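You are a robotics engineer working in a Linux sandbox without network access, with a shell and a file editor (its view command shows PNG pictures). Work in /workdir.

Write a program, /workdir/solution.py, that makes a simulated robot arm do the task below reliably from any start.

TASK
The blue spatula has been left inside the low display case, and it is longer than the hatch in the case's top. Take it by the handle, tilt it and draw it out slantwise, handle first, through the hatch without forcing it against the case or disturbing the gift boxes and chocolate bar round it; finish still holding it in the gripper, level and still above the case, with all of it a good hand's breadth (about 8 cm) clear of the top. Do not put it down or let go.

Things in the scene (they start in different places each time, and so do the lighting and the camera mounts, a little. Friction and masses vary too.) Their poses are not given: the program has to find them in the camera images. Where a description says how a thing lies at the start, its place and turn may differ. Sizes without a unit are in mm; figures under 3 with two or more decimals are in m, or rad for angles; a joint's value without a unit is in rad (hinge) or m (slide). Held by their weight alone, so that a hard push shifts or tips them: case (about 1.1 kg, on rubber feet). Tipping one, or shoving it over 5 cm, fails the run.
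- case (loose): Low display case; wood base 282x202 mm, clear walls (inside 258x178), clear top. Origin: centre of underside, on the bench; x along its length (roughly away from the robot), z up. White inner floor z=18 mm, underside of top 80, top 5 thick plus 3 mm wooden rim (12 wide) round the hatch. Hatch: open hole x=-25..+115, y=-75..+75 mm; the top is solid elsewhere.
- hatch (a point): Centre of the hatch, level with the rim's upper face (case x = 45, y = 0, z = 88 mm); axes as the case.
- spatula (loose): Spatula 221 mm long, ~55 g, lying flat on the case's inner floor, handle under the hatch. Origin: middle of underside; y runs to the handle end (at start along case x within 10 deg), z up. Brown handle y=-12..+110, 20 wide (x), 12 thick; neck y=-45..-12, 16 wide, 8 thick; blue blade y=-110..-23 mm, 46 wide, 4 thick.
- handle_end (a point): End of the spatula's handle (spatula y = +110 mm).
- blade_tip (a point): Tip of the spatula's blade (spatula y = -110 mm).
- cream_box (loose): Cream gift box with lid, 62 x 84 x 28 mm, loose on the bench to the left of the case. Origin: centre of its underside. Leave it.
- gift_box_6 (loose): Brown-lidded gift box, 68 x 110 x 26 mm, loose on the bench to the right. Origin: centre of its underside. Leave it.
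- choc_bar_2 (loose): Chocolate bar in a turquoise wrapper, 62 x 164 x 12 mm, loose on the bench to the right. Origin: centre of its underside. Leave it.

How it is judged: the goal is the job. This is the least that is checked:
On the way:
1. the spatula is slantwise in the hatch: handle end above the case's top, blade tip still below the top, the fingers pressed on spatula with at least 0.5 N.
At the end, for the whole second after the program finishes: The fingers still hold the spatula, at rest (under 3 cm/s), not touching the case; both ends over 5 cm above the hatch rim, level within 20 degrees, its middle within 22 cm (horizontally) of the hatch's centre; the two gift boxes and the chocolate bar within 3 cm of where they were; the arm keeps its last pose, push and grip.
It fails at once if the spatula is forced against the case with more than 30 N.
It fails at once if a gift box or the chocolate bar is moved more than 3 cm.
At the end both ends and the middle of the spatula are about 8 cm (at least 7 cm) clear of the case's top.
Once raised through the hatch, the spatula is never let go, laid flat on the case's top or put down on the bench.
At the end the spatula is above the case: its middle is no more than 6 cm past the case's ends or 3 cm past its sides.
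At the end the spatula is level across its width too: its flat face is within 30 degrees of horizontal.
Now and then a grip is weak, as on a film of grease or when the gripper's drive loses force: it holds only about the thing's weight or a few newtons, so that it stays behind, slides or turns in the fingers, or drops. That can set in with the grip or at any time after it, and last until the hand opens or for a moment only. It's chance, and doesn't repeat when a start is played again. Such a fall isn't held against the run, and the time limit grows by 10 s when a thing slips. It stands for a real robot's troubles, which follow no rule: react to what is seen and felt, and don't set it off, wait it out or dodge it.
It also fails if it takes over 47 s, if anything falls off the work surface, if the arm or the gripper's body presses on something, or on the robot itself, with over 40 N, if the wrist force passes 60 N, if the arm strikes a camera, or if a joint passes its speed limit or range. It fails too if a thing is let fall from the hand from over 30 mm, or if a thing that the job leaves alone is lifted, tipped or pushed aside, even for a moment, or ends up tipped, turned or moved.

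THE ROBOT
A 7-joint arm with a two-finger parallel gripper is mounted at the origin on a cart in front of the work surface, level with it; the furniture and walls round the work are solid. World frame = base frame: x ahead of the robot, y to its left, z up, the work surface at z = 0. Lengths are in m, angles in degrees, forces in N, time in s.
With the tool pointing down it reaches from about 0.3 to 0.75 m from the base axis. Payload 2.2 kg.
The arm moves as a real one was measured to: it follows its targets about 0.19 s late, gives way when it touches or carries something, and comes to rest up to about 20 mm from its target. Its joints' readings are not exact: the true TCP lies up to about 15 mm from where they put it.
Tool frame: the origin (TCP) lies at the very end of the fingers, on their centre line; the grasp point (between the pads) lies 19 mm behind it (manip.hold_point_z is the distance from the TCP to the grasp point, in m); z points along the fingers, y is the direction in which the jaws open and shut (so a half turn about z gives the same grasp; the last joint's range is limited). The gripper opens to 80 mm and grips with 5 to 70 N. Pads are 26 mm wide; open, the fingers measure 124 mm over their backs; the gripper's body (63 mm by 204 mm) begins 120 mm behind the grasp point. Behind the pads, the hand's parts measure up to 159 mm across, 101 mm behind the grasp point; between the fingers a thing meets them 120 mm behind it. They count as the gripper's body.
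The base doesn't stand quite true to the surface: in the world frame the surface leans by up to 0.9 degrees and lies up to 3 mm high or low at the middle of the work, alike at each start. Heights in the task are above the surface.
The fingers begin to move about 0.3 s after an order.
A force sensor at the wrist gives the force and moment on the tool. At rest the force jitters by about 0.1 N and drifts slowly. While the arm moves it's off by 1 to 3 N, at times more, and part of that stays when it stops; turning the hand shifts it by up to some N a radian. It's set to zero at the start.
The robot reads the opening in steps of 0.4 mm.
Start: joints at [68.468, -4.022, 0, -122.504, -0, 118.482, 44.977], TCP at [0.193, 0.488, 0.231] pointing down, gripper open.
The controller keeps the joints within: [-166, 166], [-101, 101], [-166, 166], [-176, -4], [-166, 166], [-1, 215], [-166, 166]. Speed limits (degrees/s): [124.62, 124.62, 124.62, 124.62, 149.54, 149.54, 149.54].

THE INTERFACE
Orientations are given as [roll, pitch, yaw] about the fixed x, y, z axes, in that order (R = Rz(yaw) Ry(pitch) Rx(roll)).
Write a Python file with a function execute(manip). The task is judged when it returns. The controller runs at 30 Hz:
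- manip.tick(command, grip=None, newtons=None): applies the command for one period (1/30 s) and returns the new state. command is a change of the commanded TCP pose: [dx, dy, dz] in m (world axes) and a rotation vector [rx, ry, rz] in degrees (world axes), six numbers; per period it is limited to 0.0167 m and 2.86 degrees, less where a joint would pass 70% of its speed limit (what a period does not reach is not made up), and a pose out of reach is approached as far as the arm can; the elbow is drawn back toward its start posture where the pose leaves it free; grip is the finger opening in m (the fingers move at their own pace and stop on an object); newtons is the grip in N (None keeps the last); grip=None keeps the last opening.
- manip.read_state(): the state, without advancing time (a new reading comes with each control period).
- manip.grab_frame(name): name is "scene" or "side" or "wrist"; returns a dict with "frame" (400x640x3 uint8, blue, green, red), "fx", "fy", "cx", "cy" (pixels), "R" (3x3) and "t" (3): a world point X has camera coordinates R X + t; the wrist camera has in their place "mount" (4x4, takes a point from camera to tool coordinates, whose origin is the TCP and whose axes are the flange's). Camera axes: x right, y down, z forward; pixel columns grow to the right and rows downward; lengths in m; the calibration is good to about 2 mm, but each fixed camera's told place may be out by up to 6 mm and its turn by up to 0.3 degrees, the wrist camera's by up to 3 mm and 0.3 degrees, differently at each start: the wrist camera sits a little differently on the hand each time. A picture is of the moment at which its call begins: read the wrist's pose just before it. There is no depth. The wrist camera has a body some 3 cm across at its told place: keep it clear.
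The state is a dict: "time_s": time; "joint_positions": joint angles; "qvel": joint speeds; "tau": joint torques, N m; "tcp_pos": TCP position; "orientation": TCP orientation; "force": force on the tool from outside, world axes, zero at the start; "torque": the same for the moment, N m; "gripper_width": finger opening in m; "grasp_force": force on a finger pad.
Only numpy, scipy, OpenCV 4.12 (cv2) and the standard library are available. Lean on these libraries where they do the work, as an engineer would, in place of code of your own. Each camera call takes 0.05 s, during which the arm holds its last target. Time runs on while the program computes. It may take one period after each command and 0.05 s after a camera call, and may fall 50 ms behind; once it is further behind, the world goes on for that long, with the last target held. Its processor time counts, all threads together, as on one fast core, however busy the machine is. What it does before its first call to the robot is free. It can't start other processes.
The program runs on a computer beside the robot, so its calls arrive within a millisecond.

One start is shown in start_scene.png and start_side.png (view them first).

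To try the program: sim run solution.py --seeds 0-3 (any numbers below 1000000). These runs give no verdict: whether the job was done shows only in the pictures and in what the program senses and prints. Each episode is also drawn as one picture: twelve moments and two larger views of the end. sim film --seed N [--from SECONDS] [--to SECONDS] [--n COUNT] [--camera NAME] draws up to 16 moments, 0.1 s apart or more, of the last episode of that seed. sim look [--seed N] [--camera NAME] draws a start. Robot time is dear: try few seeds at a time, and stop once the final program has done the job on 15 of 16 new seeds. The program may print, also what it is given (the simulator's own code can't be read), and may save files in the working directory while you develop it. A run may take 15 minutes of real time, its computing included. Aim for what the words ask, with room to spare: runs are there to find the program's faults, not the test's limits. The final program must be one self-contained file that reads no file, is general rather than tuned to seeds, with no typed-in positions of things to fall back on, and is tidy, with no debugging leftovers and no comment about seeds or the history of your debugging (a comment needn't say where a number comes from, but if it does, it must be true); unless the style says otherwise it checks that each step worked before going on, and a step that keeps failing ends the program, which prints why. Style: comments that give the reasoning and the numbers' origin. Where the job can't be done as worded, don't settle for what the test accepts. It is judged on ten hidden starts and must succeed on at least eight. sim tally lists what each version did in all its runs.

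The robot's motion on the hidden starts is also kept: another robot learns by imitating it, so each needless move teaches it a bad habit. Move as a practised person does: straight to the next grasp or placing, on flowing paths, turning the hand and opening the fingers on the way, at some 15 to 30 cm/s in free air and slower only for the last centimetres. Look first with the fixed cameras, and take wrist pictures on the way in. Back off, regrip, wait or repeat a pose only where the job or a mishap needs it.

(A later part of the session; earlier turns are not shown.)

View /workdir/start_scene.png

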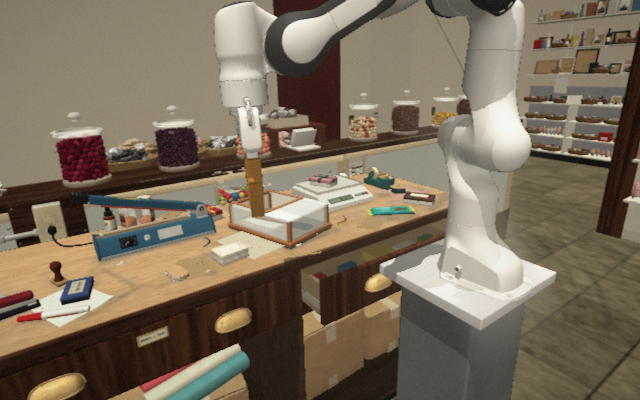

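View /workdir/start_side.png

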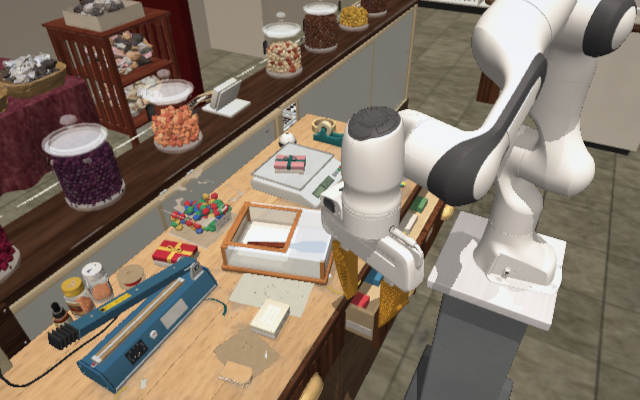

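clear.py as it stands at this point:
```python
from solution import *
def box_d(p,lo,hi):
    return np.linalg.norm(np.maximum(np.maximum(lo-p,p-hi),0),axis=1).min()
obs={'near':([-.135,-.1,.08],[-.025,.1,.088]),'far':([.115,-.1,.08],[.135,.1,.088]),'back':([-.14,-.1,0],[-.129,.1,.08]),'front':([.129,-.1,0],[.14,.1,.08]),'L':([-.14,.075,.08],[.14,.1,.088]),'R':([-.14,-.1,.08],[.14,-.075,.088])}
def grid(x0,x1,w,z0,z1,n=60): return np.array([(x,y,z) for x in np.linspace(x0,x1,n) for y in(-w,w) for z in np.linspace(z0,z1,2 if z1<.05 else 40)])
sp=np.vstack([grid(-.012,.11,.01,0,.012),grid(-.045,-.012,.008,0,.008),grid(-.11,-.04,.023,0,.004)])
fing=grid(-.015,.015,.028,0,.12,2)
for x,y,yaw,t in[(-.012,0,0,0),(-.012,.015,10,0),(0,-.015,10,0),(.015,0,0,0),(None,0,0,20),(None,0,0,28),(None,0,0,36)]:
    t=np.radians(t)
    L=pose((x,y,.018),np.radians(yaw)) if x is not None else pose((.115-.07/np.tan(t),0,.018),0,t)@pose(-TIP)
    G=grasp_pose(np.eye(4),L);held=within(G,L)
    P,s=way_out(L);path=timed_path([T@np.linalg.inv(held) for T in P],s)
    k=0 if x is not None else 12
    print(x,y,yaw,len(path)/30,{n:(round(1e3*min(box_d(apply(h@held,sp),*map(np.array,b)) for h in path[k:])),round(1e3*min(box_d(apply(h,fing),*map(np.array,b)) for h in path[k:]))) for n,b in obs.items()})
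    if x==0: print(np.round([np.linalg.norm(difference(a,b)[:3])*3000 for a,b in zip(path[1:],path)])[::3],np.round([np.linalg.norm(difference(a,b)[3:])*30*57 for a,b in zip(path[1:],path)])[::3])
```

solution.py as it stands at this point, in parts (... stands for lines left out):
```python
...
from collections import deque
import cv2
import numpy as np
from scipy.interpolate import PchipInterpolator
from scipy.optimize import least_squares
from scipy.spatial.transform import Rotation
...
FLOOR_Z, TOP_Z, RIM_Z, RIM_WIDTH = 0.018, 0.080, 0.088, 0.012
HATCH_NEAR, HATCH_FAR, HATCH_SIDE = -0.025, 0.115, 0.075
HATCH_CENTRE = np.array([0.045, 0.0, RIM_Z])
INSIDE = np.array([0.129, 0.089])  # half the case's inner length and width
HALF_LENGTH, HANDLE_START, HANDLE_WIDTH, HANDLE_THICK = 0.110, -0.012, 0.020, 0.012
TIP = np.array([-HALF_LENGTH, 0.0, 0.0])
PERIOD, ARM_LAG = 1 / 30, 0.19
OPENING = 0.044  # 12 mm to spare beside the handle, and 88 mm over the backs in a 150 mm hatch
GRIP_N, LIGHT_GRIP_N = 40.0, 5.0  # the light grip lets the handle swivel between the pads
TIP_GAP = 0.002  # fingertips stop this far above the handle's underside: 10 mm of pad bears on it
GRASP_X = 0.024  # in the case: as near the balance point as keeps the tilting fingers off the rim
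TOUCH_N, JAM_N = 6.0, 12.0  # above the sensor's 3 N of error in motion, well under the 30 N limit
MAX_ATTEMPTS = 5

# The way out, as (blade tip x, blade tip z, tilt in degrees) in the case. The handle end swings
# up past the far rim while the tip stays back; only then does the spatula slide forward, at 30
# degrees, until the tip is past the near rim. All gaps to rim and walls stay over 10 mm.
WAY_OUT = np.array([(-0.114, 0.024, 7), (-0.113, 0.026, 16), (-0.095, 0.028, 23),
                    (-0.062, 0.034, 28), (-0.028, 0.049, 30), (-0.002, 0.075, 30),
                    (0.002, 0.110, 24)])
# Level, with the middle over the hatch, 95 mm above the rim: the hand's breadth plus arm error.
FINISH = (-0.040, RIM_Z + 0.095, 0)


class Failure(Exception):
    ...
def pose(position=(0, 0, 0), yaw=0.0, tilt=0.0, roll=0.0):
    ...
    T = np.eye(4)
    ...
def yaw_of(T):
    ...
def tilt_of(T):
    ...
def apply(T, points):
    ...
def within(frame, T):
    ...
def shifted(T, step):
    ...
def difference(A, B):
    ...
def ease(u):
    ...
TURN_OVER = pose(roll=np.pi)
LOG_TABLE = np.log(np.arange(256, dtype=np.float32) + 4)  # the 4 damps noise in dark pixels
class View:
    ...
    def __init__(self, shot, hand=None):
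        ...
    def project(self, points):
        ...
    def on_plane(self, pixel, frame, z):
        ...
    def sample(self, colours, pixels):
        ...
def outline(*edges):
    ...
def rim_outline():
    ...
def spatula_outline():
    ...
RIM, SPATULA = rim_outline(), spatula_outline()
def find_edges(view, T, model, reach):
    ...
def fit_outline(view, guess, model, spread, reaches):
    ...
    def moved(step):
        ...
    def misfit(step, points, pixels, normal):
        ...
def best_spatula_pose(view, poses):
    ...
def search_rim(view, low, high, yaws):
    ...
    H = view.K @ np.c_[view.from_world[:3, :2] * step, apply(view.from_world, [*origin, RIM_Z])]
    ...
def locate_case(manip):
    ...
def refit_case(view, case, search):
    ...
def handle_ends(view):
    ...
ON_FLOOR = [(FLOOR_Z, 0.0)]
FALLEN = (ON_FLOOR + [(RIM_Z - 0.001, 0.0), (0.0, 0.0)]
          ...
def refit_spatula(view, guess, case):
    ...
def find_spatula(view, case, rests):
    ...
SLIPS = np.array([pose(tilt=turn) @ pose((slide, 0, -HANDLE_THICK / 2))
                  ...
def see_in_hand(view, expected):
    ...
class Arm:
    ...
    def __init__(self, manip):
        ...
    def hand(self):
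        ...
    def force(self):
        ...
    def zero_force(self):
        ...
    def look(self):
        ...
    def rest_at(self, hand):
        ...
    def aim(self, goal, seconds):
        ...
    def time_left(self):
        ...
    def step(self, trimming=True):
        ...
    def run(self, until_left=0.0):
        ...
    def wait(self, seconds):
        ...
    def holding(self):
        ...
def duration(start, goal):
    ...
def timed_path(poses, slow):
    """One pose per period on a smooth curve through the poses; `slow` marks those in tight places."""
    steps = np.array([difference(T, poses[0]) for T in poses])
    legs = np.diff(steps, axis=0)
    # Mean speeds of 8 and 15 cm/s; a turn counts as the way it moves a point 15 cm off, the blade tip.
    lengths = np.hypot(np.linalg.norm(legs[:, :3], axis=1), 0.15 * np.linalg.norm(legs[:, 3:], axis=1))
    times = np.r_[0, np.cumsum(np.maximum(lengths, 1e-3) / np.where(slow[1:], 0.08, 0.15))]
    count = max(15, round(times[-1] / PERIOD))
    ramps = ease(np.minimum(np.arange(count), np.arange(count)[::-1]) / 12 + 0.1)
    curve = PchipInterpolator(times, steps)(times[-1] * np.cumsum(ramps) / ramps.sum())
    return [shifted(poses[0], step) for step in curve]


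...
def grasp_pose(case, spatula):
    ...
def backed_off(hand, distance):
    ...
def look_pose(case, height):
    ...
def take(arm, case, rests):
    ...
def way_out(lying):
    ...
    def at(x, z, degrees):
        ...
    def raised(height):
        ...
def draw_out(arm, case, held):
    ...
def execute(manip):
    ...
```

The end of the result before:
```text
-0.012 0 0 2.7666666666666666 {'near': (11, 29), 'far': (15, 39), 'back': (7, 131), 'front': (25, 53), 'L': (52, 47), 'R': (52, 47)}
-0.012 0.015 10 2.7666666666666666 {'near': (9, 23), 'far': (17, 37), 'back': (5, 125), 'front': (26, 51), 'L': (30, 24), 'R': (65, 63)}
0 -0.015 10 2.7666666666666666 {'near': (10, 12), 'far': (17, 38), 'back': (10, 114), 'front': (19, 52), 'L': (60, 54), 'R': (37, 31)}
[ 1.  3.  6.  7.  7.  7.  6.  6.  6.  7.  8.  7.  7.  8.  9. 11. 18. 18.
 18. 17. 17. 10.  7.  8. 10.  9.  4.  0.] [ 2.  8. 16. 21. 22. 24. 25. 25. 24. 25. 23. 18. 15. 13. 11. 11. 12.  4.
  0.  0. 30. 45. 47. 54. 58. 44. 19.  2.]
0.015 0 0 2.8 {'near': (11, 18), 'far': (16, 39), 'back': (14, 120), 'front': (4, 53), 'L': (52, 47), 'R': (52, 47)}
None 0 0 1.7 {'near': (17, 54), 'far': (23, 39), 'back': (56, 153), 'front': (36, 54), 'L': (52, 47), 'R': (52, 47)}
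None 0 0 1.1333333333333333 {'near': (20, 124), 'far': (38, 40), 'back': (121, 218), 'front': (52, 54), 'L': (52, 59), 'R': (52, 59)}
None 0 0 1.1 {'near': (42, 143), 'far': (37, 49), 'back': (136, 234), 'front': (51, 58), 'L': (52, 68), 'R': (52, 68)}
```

```bash
cd /workdir; python3 - <<'E'
s=open('solution.py').read()
s=s.replace("(-0.114, 0.024, 7), (-0.113, 0.026, 16), (-0.095, 0.028, 23),","(-0.113, 0.023, 7), (-0.111, 0.024, 16), (-0.090, 0.026, 22),").replace("(-0.062, 0.034, 28)","(-0.060, 0.033, 27)")
s=s.replace("0.15 * np.linalg.norm(legs[:, 3:]","0.18 * np.linalg.norm(legs[:, 3:]").replace("a point 15 cm off, the blade tip","a point 18 cm off, the wrist")
open('solution.py','w').write(s)
E
python3 clear.py | head -3; cat solution.py harness.py > dev.py; sim run dev.py --seeds 0-2
```

```text
-0.012 0 0 2.9 {'near': (16, 31), 'far': (13, 36), 'back': (7, 133), 'front': (24, 51), 'L': (52, 47), 'R': (52, 47)}
-0.012 0.015 10 2.933333333333333 {'near': (14, 24), 'far': (15, 34), 'back': (5, 127), 'front': (25, 49), 'L': (30, 22), 'R': (66, 63)}
0 -0.015 10 2.9 {'near': (14, 13), 'far': (15, 36), 'back': (11, 116), 'front': (19, 51), 'L': (60, 52), 'R': (37, 31)}
seed 0: ran (9.95 s)
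  peaks (forces smoothed over 0.04 s; joint_speed as a share of its limit): {'wrist_N': 5.15, 'joint_speed': 0.59}
  printed:
    3.9833 [-0.03271441  0.          0.0015801 ] 0.1284886767946019 [0.03014329 0.0121343  0.01634497] [ 0.00291658  0.0033821  -0.00192954  0.02068382 -0.00333429 -0.00277068]
    4 33 [-1.1 -0.9 -0.3] [ 0.  -1.  -0.4] [-0.  -0.6 -0.1] 0.016469 40.4
    13 34 [-1.3 -1.   0.2] [ 0.   0.4 -0.3] [-0.   1.1 -2.6] 0.016469 40.0
    22 33 [-1.1 -0.8  0.3] [ 0.   1.2 -0.4] [ 0.6  0.1 -3.6] 0.016469 40.0
    31 33 [-1.1 -1.   0.2] [ 0.   0.7 -0.3] [-0.5 -0.2 -4.2] 0.016469 40.0
    40 33 [-1.1 -1.   0.2] [ 0.  -0.2 -0.3] [-0.5  0.3 -2.5] 0.016469 40.0
    49 25 [-1.3 -0.9 -0.3] [ 0.  -1.6 -0.1] [ 0.3 -0.1 -2.9] 0.018001 6.0
    58 26 [ 0.9 -1.2 -2.9] [ 0.  -7.5 -0. ] [-1.  -0.6 -3.1] 0.014554 40.0
    67 27 [ 1.5 -0.9 -1.6] [ 0.  -5.3 -0.2] [-1.4 -0.3 -4. ] 0.014554 40.0
    76 17 [-0.  -1.  -1.5] [ 0.  -8.4 -0.2] [-0.1  0.7 -1.9] 0.014554 40.0
    85 26 [-1.1 -1.1 -1.3] [ 0.  -6.6 -0. ] [ 0.2  1.2 -3.3] 0.014554 40.0
    94 26 [-0.6 -1.1 -1.4] [ 0.  -8.5 -0.1] [ 0.6  0.9 -3.7] 0.014554 40.0
    103 26 [-1.1 -1.1 -1.3] [ 0.  -6.8 -0. ] [ 0.4  0.9 -3.2] 0.014554 40.0
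    112 26 [-1.1 -1.1 -1.3] [ 0.  -6.7 -0.1] [ 0.3  0.7 -3.1] 0.014554 40.0
    end 8.5 d/run_1799217856686.pkl
seed 1: ran (10.14 s, 0.06 s of it while the program computed)
  peaks (forces smoothed over 0.04 s; joint_speed as a share of its limit): {'wrist_N': 5.97, 'joint_speed': 0.58}
  printed:
    4.1417 [-0.03946982  0.          0.00121767] 0.00848061928356664 [ 0.02968448 -0.00555348  0.01676714] [ 0.00324191  0.00253741 -0.00231518  0.01821203 -0.00506635  0.00401201]
    4 36 [ 0.   2.3 -0.1] [-0.  -0.5 -0.5] [-0.1 -0.8 -0.2] 0.016469 40.5
    13 36 [-0.1  2.2  0.5] [ 0.  -0.  -0.5] [ 0.4 -0.3 -2.5] 0.016469 40.0
    22 36 [0.1 2.1 0.3] [ 0.  -0.3 -0.4] [-0.   0.1 -3.1] 0.016469 40.0
    31 35 [0.1 2.2 0.4] [-0.  -0.  -0.5] [-0.5 -0.5 -3.7] 0.016469 40.0
    40 35 [0.1 2.1 0.4] [ 0.  -0.5 -0.4] [-0.2  0.1 -4.4] 0.016469 40.0
    49 36 [0.1 2.1 0.4] [ 0.  -1.  -0.4] [-0.3 -0.3 -3.6] 0.016469 40.0
    58 36 [0.1 2.2 0.4] [ 0.  -0.9 -0.5] [-1.3  0.5 -4.7] 0.016469 40.0
    67 31 [0.1 2.1 0.4] [ 0.  -0.7 -0.4] [-1.  -1.3 -3.5] 0.016469 40.0
    76 34 [0.  2.  0.2] [-0.  -0.5 -0.2] [-0.2  0.9 -3.2] 0.016469 40.0
    85 36 [0.1 2.  0.2] [-0.  -1.  -0.3] [-0.1 -0.  -3.2] 0.016469 40.0
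    94 36 [0.1 2.  0.1] [-0.  -0.7 -0.3] [ 0.2  0.1 -3. ] 0.016469 40.0
    103 36 [0.1 2.  0.2] [ 0.  -1.3 -0.4] [ 0.2  0.2 -3.4] 0.016469 40.0
    112 36 [0.1 2.  0.2] [-0.  -1.2 -0.4] [-0.   0.2 -3.5] 0.016469 40.0
    end 8.69 d/run_1799217851616.pkl
seed 2: ran (10.08 s, 0.1 s of it while the program computed)
  peaks (forces smoothed over 0.04 s; joint_speed as a share of its limit): {'wrist_N': 9.37, 'joint_speed': 0.64}
  printed:
    4.0833 [-0.03455841  0.         -0.00039963] 0.09265056320564158 [0.02798508 0.00239266 0.01834028] [ 0.00325044  0.00278045 -0.00270521  0.01823203 -0.00591361 -0.02208395]
    4 34 [-1.6 -0.5  0. ] [ 0.   0.1 -0.1] [-0.3 -0.2  0.7] 0.016469 40.6
    13 35 [-2.3 -0.6  0.2] [ 0.   0.6 -0.1] [-0.   0.8 -3.1] 0.016469 40.0
    22 32 [-2.2 -0.5  0.2] [ 0.   0.8 -0.2] [ 0.6  0.1 -4.5] 0.016469 40.0
    31 33 [-2.2 -0.5  0.2] [ 0.   0.8 -0.1] [ 0.2  0.8 -5.1] 0.016469 40.0
    40 34 [-2.2 -0.6  0.2] [ 0.   0.6 -0.1] [-0.6  1.1 -4.4] 0.016469 40.0
    49 35 [-2.2 -0.6  0.2] [ 0.   0.5 -0. ] [-0.7  0.2 -5.1] 0.016469 40.0
    58 35 [-2.3 -0.6  0.2] [ 0.   0.5 -0. ] [-0.7  1.4 -5.1] 0.016469 40.0
    67 31 [-2.2 -0.5  0.2] [ 0.   0.6 -0.1] [-0.7  0.2 -5.8] 0.016469 40.0
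    76 34 [-2.2 -0.6  0.2] [ 0.   0.6 -0.1] [ 0.7  0.8 -4.8] 0.016469 40.0
    85 33 [-1.9 -0.5  0.2] [ 0.   0.5 -0.1] [-0.3  0.6 -4.3] 0.016469 40.0
    94 34 [-2.  -0.6  0.2] [ 0.   0.7 -0.1] [ 0.5  0.2 -5. ] 0.016469 40.0
    103 32 [-2.  -0.5  0.2] [ 0.   0.7 -0.2] [ 0.2  0.5 -4. ] 0.016469 40.0
    112 32 [-1.9 -0.5  0.2] [ 0.   0.7 -0.1] [ 0.2  0.4 -4.5] 0.016469 40.0
    end 8.63 d/run_1799217858671.pkl
seed 0 drawn, picture: /workdir/pics/film_16_0.png
seed 1 drawn, picture: /workdir/pics/film_16_1.png
seed 2 drawn, picture: /workdir/pics/film_16_2.png
3 run
```

View /workdir/pics/film_16_0.png

```bash
cd /workdir; cat > show.py <<'E'
import pickle,sys,cv2,numpy as np
np.set_printoptions(precision=3,suppress=True,linewidth=200)
log,fr,end=pickle.load(open(sys.argv[1],'rb'))
a,b=(float(x) for x in sys.argv[2:4]); k=int(sys.argv[4]) if len(sys.argv)>4 else 1
for st,c,g,n in log[::k]:
    if a<=st['time_s']<=b: print('%.2f'%st['time_s'],st['tcp_pos'],np.round(st['orientation'],1),np.round(st['force'],1),st['torque'],round(st['gripper_width'],4),round(st['grasp_force'],1),g,n)
ims=[]
for n,st,f in fr:
    if n=='wrist' and a<=st['time_s']<=b:
        im=f['frame'][:,120:520].copy(); cv2.putText(im,'%.2f'%st['time_s'],(5,20),0,.7,(0,255,0),2); ims.append(im)
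ims=ims[:20]
while len(ims)%5: ims.append(ims[0]*0)
cv2.imwrite('z.png',np.vstack([np.hstack(ims[i:i+5]) for i in range(0,len(ims),5)]))
E
python3 show.py d/run_1799217856686.pkl 1.8 7.6
```

View /workdir/z.png

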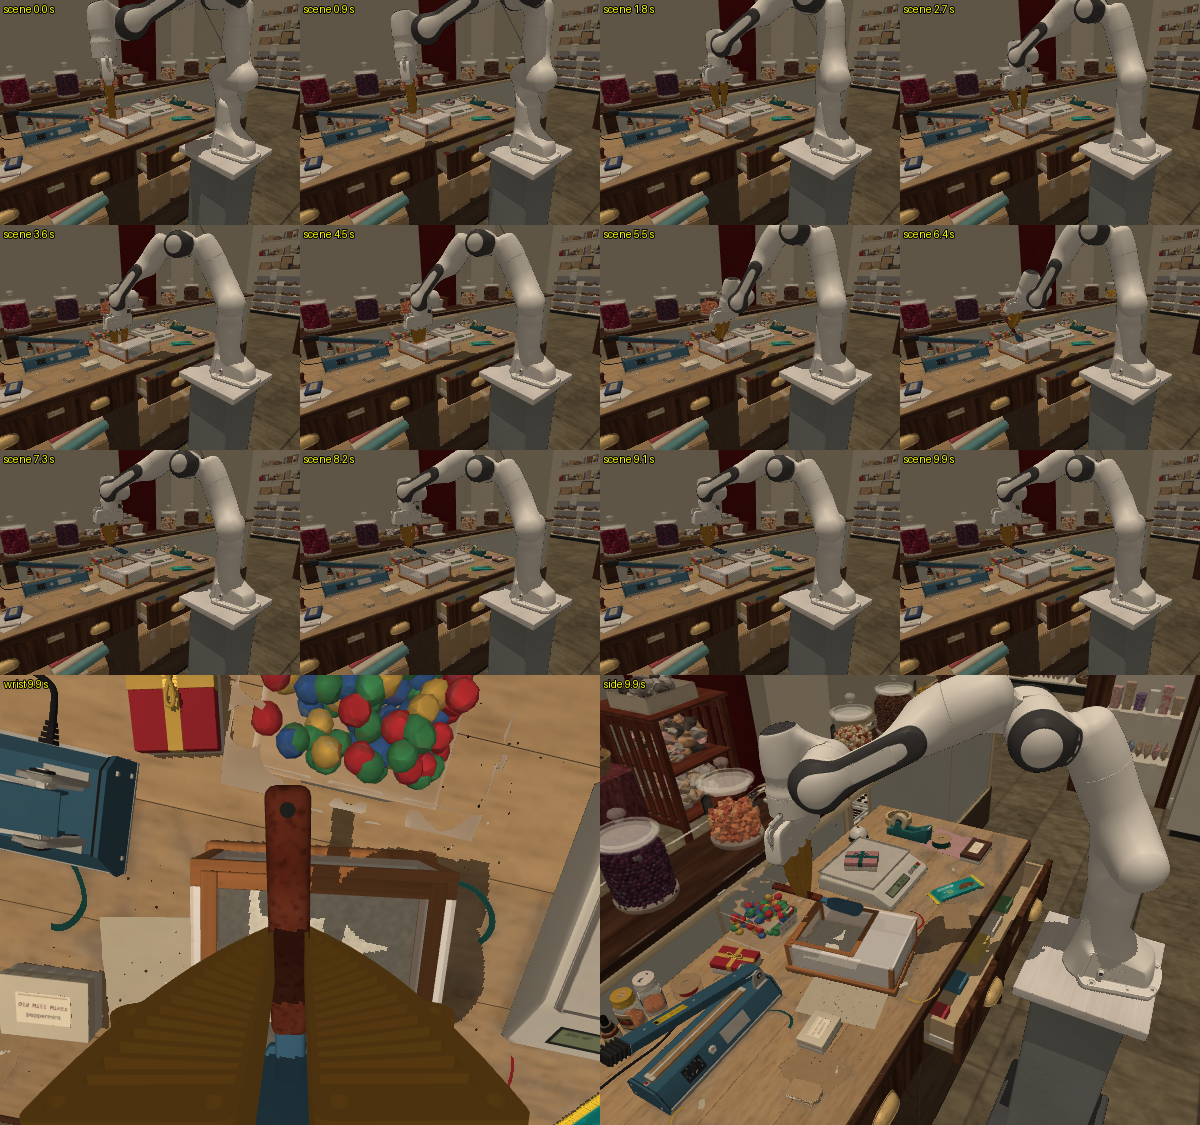

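```text
1.82 [0.467 0.296 0.166] [179.3   0.4  21.9] [ 0.   0.2 -1. ] [ 0.02  -0.007 -0.002] 0.044 0.0 0.044 40.0
1.85 [0.474 0.292 0.164] [179.3   0.4  20.8] [ 1.2 -0.8 -0.7] [-0.002 -0.026 -0.009] 0.044 0.0 0.044 40.0
1.88 [0.48  0.288 0.163] [179.3   0.4  19.7] [ 1.  -0.6 -0.6] [ 0.024 -0.036 -0.005] 0.044 0.0 0.044 40.0
1.92 [0.486 0.284 0.162] [179.3   0.4  18.7] [ 1.6 -0.4  0.4] [ 0.019 -0.027 -0.009] 0.044 0.0 0.044 40.0
1.95 [0.491 0.28  0.16 ] [179.3   0.4  17.7] [ 2.1 -0.4 -0.8] [ 0.016 -0.022 -0.   ] 0.044 0.0 0.044 40.0
1.98 [0.497 0.277 0.159] [179.3   0.4  16.7] [ 0.5 -0.8 -0. ] [ 0.013 -0.039 -0.008] 0.044 0.0 0.044 40.0
2.07 [0.509 0.27  0.156] [179.2   0.3  14.6] [ 0.9 -1.3 -0.6] [ 0.004 -0.034 -0.022] 0.044 0.0 0.044 40.0
2.10 [0.514 0.267 0.154] [179.2   0.3  13.9] [ 0.7 -0.7  0.7] [-0.021 -0.102 -0.026] 0.044 0.0 0.044 40.0
2.13 [0.518 0.265 0.153] [179.2   0.3  13.3] [ 0.4 -0.5  0.2] [-0.03  -0.08  -0.015] 0.044 0.0 0.044 40.0
2.17 [0.521 0.263 0.152] [179.2   0.3  12.8] [ 0.1 -0.5 -0.7] [-0.005 -0.054 -0.01 ] 0.044 0.0 0.044 40.0
2.20 [0.524 0.262 0.151] [179.2   0.3  12.3] [-0.7 -0.7 -0. ] [ 0.026 -0.022 -0.017] 0.044 0.0 0.044 40.0
2.23 [0.527 0.26  0.15 ] [179.2   0.3  11.8] [0.  0.2 0.1] [ 0.037  0.008 -0.011] 0.044 0.0 0.044 40.0
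2.27 [0.53  0.259 0.149] [179.2   0.2  11.4] [-0.1  0.3  0.5] [ 0.053  0.035 -0.021] 0.044 0.0 0.044 40.0
2.30 [0.533 0.258 0.149] [179.2   0.2  11.1] [0.1 0.8 0.5] [0.047 0.03  0.006] 0.044 0.0 0.044 40.0
2.33 [0.536 0.257 0.148] [179.1   0.1  10.8] [0.5 0.9 0.1] [ 0.04   0.014 -0.01 ] 0.044 0.0 0.044 40.0
2.37 [0.539 0.255 0.147] [179.1   0.   10.6] [-0.2 -0.2 -0.3] [ 0.041  0.01  -0.007] 0.044 0.0 0.044 40.0
2.40 [0.542 0.254 0.146] [179.1  -0.1  10.4] [ 0.4 -0.4 -0.4] [ 0.023  0.    -0.014] 0.044 0.0 0.044 40.0
2.43 [0.545 0.253 0.145] [179.1  -0.3  10.2] [ 0.9 -0.3 -0.3] [ 0.024 -0.01  -0.009] 0.044 0.0 0.044 40.0
2.47 [0.548 0.252 0.143] [179.   -0.4  10. ] [ 0.6 -0.2  0.7] [-0.013 -0.02   0.001] 0.044 0.0 0.044 40.0
2.50 [0.55  0.252 0.141] [179.   -0.6   9.9] [ 0.2 -0.7  0.2] [ 0.001 -0.001 -0.019] 0.044 0.0 0.044 40.0
2.53 [0.553 0.251 0.139] [179.   -0.8   9.9] [-1.2 -0.7  1. ] [ 0.013 -0.009 -0.008] 0.044 0.0 0.044 40.0
2.57 [0.554 0.251 0.136] [179.   -1.   10.1] [ 0.6 -0.7  1. ] [ 0.009  0.011 -0.017] 0.044 0.0 0.044 40.0
2.60 [0.556 0.251 0.132] [179.   -1.1  10.2] [-0.  -1.2  0.3] [ 0.004  0.033 -0.003] 0.044 0.0 0.044 40.0
2.63 [0.558 0.251 0.128] [179.   -1.2  10.4] [ 0.4 -0.6  0.5] [ 0.035  0.039 -0.023] 0.044 0.0 0.044 40.0
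2.67 [0.559 0.252 0.124] [179.   -1.3  10.6] [ 0.3 -0.2  0.2] [ 0.023  0.045 -0.016] 0.044 0.0 0.044 40.0
2.70 [0.56  0.252 0.12 ] [179.   -1.4  10.8] [ 0.2  0.4 -0.5] [ 0.046  0.045 -0.016] 0.044 0.0 0.044 40.0
2.78 [0.563 0.253 0.107] [178.9  -1.5  11.2] [ 1.7  0.1 -1.3] [0.092 0.04  0.006] 0.044 0.0 0.044 40.0
2.82 [0.563 0.254 0.102] [178.9  -1.5  11.3] [ 0.7  0.3 -0.4] [0.081 0.029 0.014] 0.044 0.0 0.044 40.0
2.85 [0.564 0.254 0.097] [178.9  -1.4  11.3] [ 0.8 -1.1  0.3] [0.05  0.083 0.008] 0.044 0.0 0.044 40.0
2.88 [0.564 0.254 0.092] [178.8  -1.4  11.4] [ 0.5 -1.2 -0. ] [ 0.041  0.081 -0.002] 0.044 0.0 0.044 40.0
2.92 [0.565 0.254 0.088] [178.8  -1.4  11.4] [ 1.4 -0.2 -0.3] [ 0.041  0.077 -0.012] 0.044 0.0 0.044 40.0
2.95 [0.565 0.254 0.083] [178.8  -1.4  11.5] [ 0.9 -0.1  0.7] [ 0.052  0.069 -0.003] 0.044 0.0 0.044 40.0
2.98 [0.566 0.254 0.079] [178.8  -1.4  11.5] [ 0.3 -1.   0.5] [0.049 0.055 0.005] 0.044 0.0 0.044 40.0
3.02 [0.566 0.255 0.074] [178.9  -1.4  11.6] [-0.3 -1.9  1.2] [ 0.034  0.059 -0.008] 0.044 0.0 0.044 40.0
3.05 [0.567 0.255 0.07 ] [178.9  -1.4  11.6] [ 0.3 -1.   1.2] [0.065 0.045 0.009] 0.044 0.0 0.044 40.0
3.08 [0.567 0.255 0.065] [178.9  -1.4  11.6] [1.1 1.2 0.8] [ 0.071  0.058 -0.005] 0.044 0.0 0.044 40.0
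3.12 [0.567 0.255 0.06 ] [178.9  -1.5  11.7] [ 0.9  0.  -0.5] [ 0.064  0.066 -0.005] 0.044 0.0 0.044 40.0
3.15 [0.568 0.255 0.055] [178.9  -1.5  11.7] [ 0.6 -0.1 -0.4] [0.058 0.073 0.004] 0.044 0.0 0.044 40.0
3.18 [0.568 0.255 0.05 ] [178.9  -1.4  11.8] [ 0.2 -0.7 -0.6] [0.058 0.07  0.   ] 0.044 0.0 0.044 40.0
3.22 [0.568 0.255 0.046] [178.9  -1.4  11.8] [-0.1 -1.2  0.3] [ 0.057  0.072 -0.002] 0.044 0.0 0.044 40.0
3.25 [0.568 0.255 0.042] [178.9  -1.4  11.8] [ 0.4 -0.5  0. ] [ 0.04   0.075 -0.005] 0.044 0.0 0.044 40.0
3.28 [0.568 0.255 0.038] [178.9  -1.4  11.9] [ 0.7 -0.5 -0.7] [ 0.048  0.065 -0.005] 0.044 0.0 0.044 40.0
3.32 [0.568 0.255 0.034] [178.9  -1.4  11.9] [ 1.  -1.5 -0.8] [ 0.046  0.096 -0.004] 0.044 0.0 0.044 40.0
3.35 [0.568 0.255 0.031] [178.9  -1.3  11.9] [-0.1 -1.2 -0.6] [ 0.034  0.069 -0.007] 0.044 0.0 0.044 40.0
3.38 [0.568 0.255 0.029] [178.9  -1.3  12. ] [ 0.1 -0.4 -1.1] [ 0.04   0.067 -0.015] 0.044 0.0 0.0 40.0
3.42 [0.568 0.255 0.027] [179.   -1.3  12. ] [-0.6 -0.4 -0.4] [ 0.055  0.07  -0.006] 0.044 0.0 0.0 40.0
3.45 [0.568 0.255 0.025] [179.   -1.3  12. ] [-0.3 -0.3  0.9] [0.037 0.129 0.001] 0.044 0.8 0.0 40.0
3.48 [0.568 0.255 0.025] [179.1  -1.3  12.1] [-2.1 -1.2  7.2] [-0.408  0.741 -0.002] 0.044 4.3 0.0 40.0
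3.52 [0.568 0.255 0.025] [179.1  -1.3  12.1] [-2.1 -1.   3.3] [-0.295  0.749 -0.019] 0.044 1.7 0.0 40.0
3.55 [0.568 0.255 0.025] [179.2  -1.3  12.2] [-0.3 -0.5  1.1] [ 0.001  0.22  -0.014] 0.044 0.4 0.0 40.0
3.58 [0.568 0.255 0.025] [179.2  -1.4  12.2] [-0.5 -0.6  1.3] [-0.105  0.255 -0.006] 0.044 0.7 0.0 40.0
3.62 [0.568 0.255 0.025] [179.3  -1.3  12.2] [-0.7 -0.8  1.8] [-0.208  0.237  0.002] 0.044 1.0 0.0 40.0
3.65 [0.568 0.255 0.025] [179.3  -1.3  12.2] [-0.9 -0.8  2.4] [-0.197  0.311 -0.011] 0.044 1.3 0.0 40.0
3.68 [0.568 0.255 0.025] [179.4  -1.3  12.2] [-0.4 -0.8  2.8] [-0.2    0.212 -0.021] 0.0429 1.5 0.0 40.0
3.72 [0.568 0.255 0.025] [179.4  -1.4  12.2] [-0.3 -0.9  2.3] [-0.238  0.129  0.007] 0.0406 1.3 0.0 40.0
3.75 [0.569 0.255 0.025] [179.5  -1.4  12.2] [ 0.  -0.8  2. ] [-0.229  0.086 -0.006] 0.0379 1.2 0.0 40.0
3.78 [0.569 0.255 0.025] [179.5  -1.4  12.2] [ 0.1 -1.2  2.3] [-0.249  0.066 -0.01 ] 0.0349 1.1 0.0 40.0
3.82 [0.569 0.255 0.025] [179.6  -1.5  12.2] [ 0.5 -1.   2.1] [-0.237  0.062 -0.015] 0.0314 1.1 0.0 40.0
3.85 [0.569 0.255 0.025] [179.6  -1.5  12.2] [ 0.3 -1.1  2.2] [-0.25   0.048  0.005] 0.0283 1.1 0.0 40.0
3.88 [0.569 0.255 0.025] [179.6  -1.5  12.1] [ 0.3 -0.9  2.2] [-0.152  0.069 -0.02 ] 0.0249 1.3 0.0 40.0
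3.92 [0.569 0.255 0.025] [179.7  -1.5  12.1] [ 0.3 -1.   2.2] [-0.256  0.039  0.001] 0.0218 1.2 0.0 40.0
3.95 [0.57  0.255 0.025] [179.7  -1.5  12.1] [-0.1 -0.7  2.5] [-0.151  0.086  0.003] 0.0184 5.1 0.0 40.0
3.98 [0.57  0.255 0.025] [179.8  -1.5  12.1] [-0.1 -1.1  3.1] [-0.296  0.082 -0.01 ] 0.0165 40.5 0.0 40.0
4.02 [0.57  0.256 0.025] [179.8  -1.5  12.1] [-0.1 -1.2  2.9] [-0.398  0.075  0.021] 0.0165 40.6 0.0 40.0
4.05 [0.57  0.256 0.025] [179.8  -1.5  12.1] [ 0.  -1.2  2.8] [-0.333  0.084  0.002] 0.0165 40.5 0.0 40.0
4.08 [0.57  0.256 0.025] [179.9  -1.5  12.1] [ 0.  -1.5  2.7] [-0.389  0.06   0.014] 0.0165 40.5 0.0 40.0
4.12 [0.57  0.256 0.025] [179.9  -1.5  12. ] [ 0.1 -1.6  2.5] [-0.411  0.055 -0.007] 0.0165 40.5 0.0 40.0
4.15 [0.57  0.256 0.025] [179.9  -1.5  12. ] [-0.1 -1.5  2.3] [-0.44  0.1  -0.01] 0.0165 40.4 0.0 40.0
4.23 [0.57  0.256 0.025] [-180.    -1.6   12. ] [-0.1 -1.7  1.8] [-0.409  0.213 -0.008] 0.0165 40.5 0.0 40.0
4.27 [0.57  0.256 0.025] [-179.9   -1.7   12. ] [ 0.2 -1.7  1.7] [-0.415  0.156  0.003] 0.0165 40.4 0.0 40.0
4.30 [0.57  0.256 0.025] [-179.9   -1.8   12.1] [ 0.2 -1.5  1.5] [-0.395  0.214  0.006] 0.0165 40.3 0.0 40.0
4.33 [0.57  0.256 0.025] [-179.9   -1.9   12.1] [-0.3 -1.1  0.9] [-0.295  0.29  -0.011] 0.0165 40.2 0.0 40.0
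4.37 [0.57  0.257 0.025] [-179.9   -2.1   12.2] [-0.4 -0.7 -0. ] [-0.198  0.306  0.008] 0.0165 40.1 0.0 40.0
4.40 [0.571 0.257 0.026] [-179.8   -2.4   12.2] [-0.5 -0.2  0.3] [-0.135  0.34   0.003] 0.0165 39.9 0.0 40.0
4.43 [0.571 0.258 0.026] [-179.8   -2.9   12.4] [-0.3 -0.   0.2] [-0.069  0.365 -0.003] 0.0165 40.0 0.0 40.0
4.47 [0.572 0.259 0.027] [-179.7   -3.4   12.5] [ 0.2  0.5 -0.2] [-0.066  0.381 -0.014] 0.0165 40.0 0.0 40.0
4.50 [0.573 0.259 0.028] [-179.7   -4.    12.7] [ 0.2 -0.   0. ] [-0.066  0.436 -0.005] 0.0165 40.0 0.0 40.0
4.58 [0.575 0.26  0.032] [-179.7   -5.6   13.2] [ 0.4 -0.1  0.3] [-0.016  0.418 -0.021] 0.0165 40.0 0.0 40.0
4.62 [0.575 0.26  0.033] [-179.6   -6.3   13.3] [ 0.  -0.1  0.6] [ 0.02   0.367 -0.01 ] 0.0165 40.0 0.0 40.0
4.65 [0.575 0.26  0.035] [-179.6   -6.8   13.5] [ 0.5 -0.  -0.3] [-0.012  0.395 -0.03 ] 0.0165 40.0 0.0 40.0
4.68 [0.575 0.26  0.037] [-179.6   -7.3   13.6] [-0.3 -1.2  0.2] [-0.01   0.381 -0.021] 0.0165 40.0 0.0 40.0
4.72 [0.575 0.26  0.039] [-179.6   -7.9   13.7] [ 0.1 -0.6 -0.2] [-0.045  0.35  -0.013] 0.0165 40.0 0.0 40.0
4.75 [0.576 0.259 0.041] [-179.6   -8.5   13.8] [ 0.2 -1.1 -0.1] [-0.075  0.3   -0.007] 0.0165 40.0 0.0 40.0
4.78 [0.576 0.259 0.043] [-179.7   -9.3   13.9] [ 0.2 -0.8 -0.9] [-0.089  0.298 -0.01 ] 0.0165 40.0 0.0 40.0
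4.82 [0.576 0.259 0.045] [-179.7  -10.1   14. ] [ 0.8 -0.6 -1.1] [-0.091  0.312 -0.015] 0.0165 40.0 0.0 40.0
4.85 [0.576 0.259 0.047] [-179.7  -10.8   14. ] [ 0.8 -1.  -1.1] [-0.094  0.349 -0.008] 0.0165 40.0 0.0 40.0
4.93 [0.575 0.259 0.052] [-179.9  -12.8   14. ] [ 1.2  0.7 -0.3] [-0.081  0.405  0.001] 0.0165 40.0 0.0 40.0
4.97 [0.574 0.259 0.054] [-179.9  -13.5   14. ] [ 0.6 -0.3 -0. ] [-0.086  0.405 -0.011] 0.0165 40.0 0.0 40.0
5.00 [0.573 0.258 0.056] [-180.  -14.   14.] [ 0.6 -0.8 -0.7] [-0.113  0.562 -0.019] 0.0165 40.0 0.0 40.0
5.03 [0.571 0.258 0.058] [180.  -14.5  14. ] [ 0.4 -0.5 -1.2] [-0.085  0.588 -0.024] 0.0165 40.0 0.0 40.0
5.07 [0.57  0.258 0.059] [179.9 -15.1  14. ] [ 0.4 -0.8 -1.8] [-0.083  0.608  0.008] 0.0165 40.0 0.0 40.0
5.10 [0.57  0.258 0.061] [179.9 -15.7  14. ] [-0.8  0.1 -1.6] [-0.086  0.599 -0.   ] 0.0165 40.0 0.0 40.0
5.13 [0.569 0.258 0.063] [179.8 -16.4  13.9] [-1.  -0.5 -2. ] [-0.09   0.611  0.003] 0.0165 40.0 0.0 40.0
5.17 [0.569 0.257 0.066] [179.7 -17.1  13.9] [-0.6 -1.6 -1.6] [-0.098  0.645 -0.001] 0.0165 40.0 0.0 40.0
5.20 [0.569 0.257 0.068] [179.6 -17.8  13.9] [ 0.1 -1.3 -1.3] [-0.099  0.676  0.01 ] 0.0165 40.0 0.0 40.0
5.28 [0.569 0.256 0.073] [179.5 -19.5  13.8] [ 0.4 -0.8 -0.9] [-0.109  0.708 -0.007] 0.0165 40.0 0.0 40.0
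5.32 [0.569 0.256 0.075] [179.5 -20.   13.7] [ 0.5 -0.3 -1.4] [-0.099  0.677 -0.007] 0.0165 40.0 0.0 40.0
5.35 [0.569 0.256 0.077] [179.5 -20.5  13.7] [-0.2 -0.2 -0. ] [-0.139  0.799 -0.022] 0.0165 40.0 0.0 40.0
5.38 [0.569 0.256 0.078] [179.5 -20.9  13.7] [-0.5  0.1 -0.7] [-0.135  0.844 -0.008] 0.0165 40.0 0.0 40.0
5.42 [0.569 0.256 0.08 ] [179.4 -21.3  13.6] [-0.6  0.1 -1.5] [-0.143  0.863 -0.032] 0.0165 40.0 0.0 40.0
5.45 [0.57  0.256 0.081] [179.4 -21.8  13.6] [-0.5 -0.5 -0.3] [-0.143  0.865 -0.011] 0.0165 40.0 0.0 40.0
5.48 [0.572 0.256 0.083] [179.4 -22.4  13.6] [-0.5 -0.9 -0.6] [-0.145  0.873  0.002] 0.0165 40.0 0.0 40.0
5.52 [0.574 0.256 0.085] [179.4 -22.9  13.6] [-0.8 -1.1  0.4] [-0.129  0.856  0.007] 0.0165 40.0 0.0 40.0
5.55 [0.575 0.256 0.087] [179.4 -23.4  13.5] [-0.1  0.2  0.5] [-0.133  0.886 -0.014] 0.0165 40.0 0.0 40.0
5.63 [0.58  0.257 0.091] [179.3 -24.7  13.5] [-0.6  0.3 -0.6] [-0.129  0.856  0.005] 0.0165 40.0 0.0 40.0
5.67 [0.582 0.257 0.092] [179.3 -25.1  13.4] [ 1.1 -0.2  0.4] [-0.143  0.823 -0.007] 0.0165 40.0 0.0 40.0
5.70 [0.583 0.257 0.093] [179.3 -25.4  13.4] [ 0.3 -0.7 -0.1] [-0.156  0.914 -0.013] 0.0161 22.3 0.0 40.0
5.73 [0.584 0.257 0.095] [179.3 -25.7  13.4] [ 0.9 -0.8  0.4] [-0.17   0.939 -0.025] 0.0176 8.5 0.0 40.0
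5.77 [0.585 0.257 0.096] [179.3 -26.1  13.4] [ 0.7 -0.6 -0.4] [-0.143  0.932 -0.01 ] 0.018 6.6 0.0 40.0
5.80 [0.586 0.258 0.097] [179.3 -26.4  13.4] [ 0.5 -0.3 -0.4] [-0.174  0.976  0.004] 0.018 6.1 0.0 40.0
5.83 [0.588 0.258 0.098] [179.4 -26.8  13.3] [ 0.5 -0.7 -0.8] [-0.146  0.97   0.003] 0.018 6.0 0.0 40.0
5.87 [0.589 0.259 0.1  ] [179.4 -27.1  13.3] [ 0.4 -0.9 -0.3] [-0.143  0.982 -0.002] 0.018 6.0 0.0 40.0
5.90 [0.591 0.259 0.101] [179.4 -27.5  13.3] [ 0.1 -1.4  0.3] [-0.175  1.016 -0.021] 0.018 6.0 0.0 40.0
5.98 [0.595 0.26  0.106] [179.6 -28.6  13.2] [0.6 0.2 0. ] [-0.173  1.044 -0.003] 0.018 6.0 0.0 40.0
6.02 [0.597 0.26  0.108] [179.6 -28.9  13.2] [0.  0.1 0.2] [-0.16   1.009 -0.013] 0.018 6.0 0.0 40.0
6.05 [0.598 0.261 0.109] [179.6 -29.3  13.2] [-0.1 -0.2 -0.5] [-0.179  1.099 -0.015] 0.018 6.0 0.0 40.0
6.08 [0.6   0.261 0.111] [179.7 -29.6  13.2] [-0.3  0.4 -1.3] [-0.208  1.176 -0.038] 0.018 6.0 0.0 40.0
6.12 [0.602 0.261 0.114] [179.7 -30.   13.2] [-0.7 -0.1 -1.1] [-0.226  1.179 -0.02 ] 0.0146 40.1 0.0 40.0
6.15 [0.605 0.262 0.116] [179.7 -30.3  13.1] [-0.9 -0.2 -0.3] [-0.216  1.164 -0.013] 0.0146 40.0 0.0 40.0
6.18 [0.608 0.263 0.119] [179.8 -30.7  13.1] [-0.6 -1.3 -0.3] [-0.351  1.259 -0.078] 0.0146 40.0 0.0 40.0
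6.22 [0.611 0.264 0.123] [179.9 -31.1  13. ] [-0.8 -2.3 -0.5] [-0.228  1.212 -0.002] 0.0146 40.0 0.0 40.0
6.25 [0.615 0.266 0.127] [180.  -31.6  13. ] [-1.5 -1.  -0.7] [-0.243  1.212  0.004] 0.0146 40.0 0.0 40.0
6.33 [0.626 0.27  0.139] [-179.5  -32.6   12.4] [-1.1 -1.   0.7] [-0.204  1.103  0.001] 0.0146 40.0 0.0 40.0
6.37 [0.63  0.271 0.144] [-179.4  -32.9   12.3] [-0.  -0.6 -0.2] [-0.166  1.054  0.008] 0.0146 40.0 0.0 40.0
6.40 [0.633 0.272 0.148] [-179.3  -33.1   12.2] [ 0.1  0.  -0.8] [-0.177  1.076  0.011] 0.0146 40.0 0.0 40.0
6.43 [0.637 0.273 0.152] [-179.3  -33.2   12.1] [-0.6 -0.2 -0.8] [-0.206  1.133 -0.001] 0.0146 40.0 0.0 40.0
6.47 [0.64  0.274 0.155] [-179.2  -33.3   12. ] [-0.9 -0.7 -0.4] [-0.199  1.131  0.009] 0.0146 40.0 0.0 40.0
6.50 [0.643 0.274 0.158] [-179.3  -33.2   11.9] [-1.7 -0.7 -0.9] [-0.175  1.146  0.024] 0.0146 40.0 0.0 40.0
6.53 [0.645 0.274 0.161] [-179.3  -32.8   11.9] [-1.7 -1.3 -0.7] [-0.212  1.143  0.003] 0.0146 40.0 0.0 40.0
6.57 [0.647 0.274 0.163] [-179.5  -32.1   11.9] [-1.7 -1.4 -1.6] [-0.207  1.162  0.005] 0.0146 40.0 0.0 40.0
6.60 [0.649 0.274 0.166] [-179.6  -31.1   11.8] [-0.8 -1.  -1.8] [-0.221  1.159 -0.023] 0.0146 40.0 0.0 40.0
6.68 [0.652 0.273 0.174] [-180.   -28.1   11.9] [ 2.2 -0.6 -0.3] [-0.232  1.068 -0.035] 0.0146 40.0 0.0 40.0
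6.72 [0.653 0.273 0.178] [180. -27.  12.] [ 1.8 -1.   0.6] [-0.219  1.    -0.026] 0.0146 40.0 0.0 40.0
6.75 [0.655 0.273 0.183] [180.  -26.2  12. ] [ 0.9 -0.5  0.7] [-0.1    0.774  0.002] 0.0146 40.0 0.0 40.0
6.78 [0.656 0.273 0.186] [180.  -25.4  12. ] [ 0.3 -0.7  0.2] [-0.084  0.692  0.013] 0.0146 40.0 0.0 40.0
6.82 [0.656 0.273 0.189] [179.9 -24.4  12. ] [ 0.7 -0.7 -0.1] [-0.113  0.726 -0.014] 0.0146 40.0 0.0 40.0
6.85 [0.655 0.272 0.191] [179.9 -23.2  12. ] [ 1.3 -0.4  0.8] [-0.125  0.742 -0.019] 0.0146 40.0 0.0 40.0
6.88 [0.654 0.272 0.193] [179.8 -21.8  12.1] [ 1.  -0.3  1.2] [-0.111  0.721 -0.007] 0.0146 40.0 0.0 40.0
6.92 [0.653 0.271 0.194] [179.7 -20.3  12.1] [-1.1 -0.1  0.6] [-0.132  0.718  0.007] 0.0146 40.0 0.0 40.0
6.95 [0.651 0.271 0.196] [179.6 -18.6  12.1] [-0.2 -0.4  0.2] [-0.117  0.652 -0.012] 0.0146 40.0 0.0 40.0
7.03 [0.646 0.269 0.199] [179.5 -14.4  12.2] [ 0.9 -1.3 -0.1] [-0.102  0.643 -0.002] 0.0146 40.0 0.0 40.0
7.07 [0.645 0.269 0.2  ] [179.4 -12.9  12.2] [-0.3 -0.4  0.3] [-0.121  0.643 -0.011] 0.0146 40.0 0.0 40.0
7.10 [0.644 0.269 0.201] [179.4 -11.8  12.2] [1.  0.4 1. ] [-0.021  0.319 -0.003] 0.0146 40.0 0.0 40.0
7.13 [0.644 0.269 0.202] [179.4 -10.7  12.3] [0.4 0.3 1.2] [-0.002  0.224  0.009] 0.0146 40.0 0.0 40.0
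7.17 [0.643 0.269 0.202] [179.4  -9.5  12.3] [0.9 0.9 1.3] [0.    0.252 0.004] 0.0146 40.0 0.0 40.0
7.20 [0.641 0.269 0.201] [179.4  -8.3  12.3] [ 0.2 -0.1 -0. ] [-0.023  0.257 -0.003] 0.0146 40.0 0.0 40.0
7.23 [0.639 0.269 0.201] [179.3  -7.   12.3] [ 0.4  0.9 -0.7] [-0.021  0.248 -0.014] 0.0146 40.0 0.0 40.0
7.27 [0.638 0.269 0.2  ] [179.3  -5.8  12.4] [-0.1  0.4 -0.5] [-0.022  0.262 -0.014] 0.0146 40.0 0.0 40.0
7.30 [0.637 0.269 0.199] [179.3  -4.8  12.4] [ 0.2 -0.5 -0.7] [-0.028  0.211  0.001] 0.0146 40.0 0.0 40.0
7.38 [0.636 0.27  0.197] [179.3  -3.   12.5] [ 0.3 -0.  -0.1] [ 0.014  0.144 -0.019] 0.0146 40.0 0.0 40.0
7.42 [0.637 0.27  0.196] [179.3  -2.6  12.5] [-0.1  0.1 -0.2] [ 0.003  0.11  -0.011] 0.0146 40.0 0.0 40.0
7.45 [0.638 0.271 0.195] [179.3  -2.4  12.5] [ 0.4  0.5 -0.7] [ 0.009  0.042 -0.016] 0.0146 40.0 0.0 40.0
7.48 [0.639 0.271 0.194] [179.3  -2.2  12.6] [ 0.7  0.2 -0.8] [0.022 0.034 0.001] 0.0146 40.0 0.0 40.0
7.52 [0.64  0.272 0.193] [179.3  -2.   12.6] [ 0.8  0.  -0.7] [ 0.032  0.019 -0.016] 0.0146 40.0 0.0 40.0
7.55 [0.64  0.272 0.192] [179.3  -1.9  12.6] [ 1.1  0.2 -0.9] [0.036 0.009 0.011] 0.0146 40.0 0.0 40.0
7.58 [0.641 0.272 0.191] [179.3  -1.8  12.6] [ 1.1  0.  -1.1] [ 0.046  0.021 -0.01 ] 0.0146 40.0 0.0 40.0
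```

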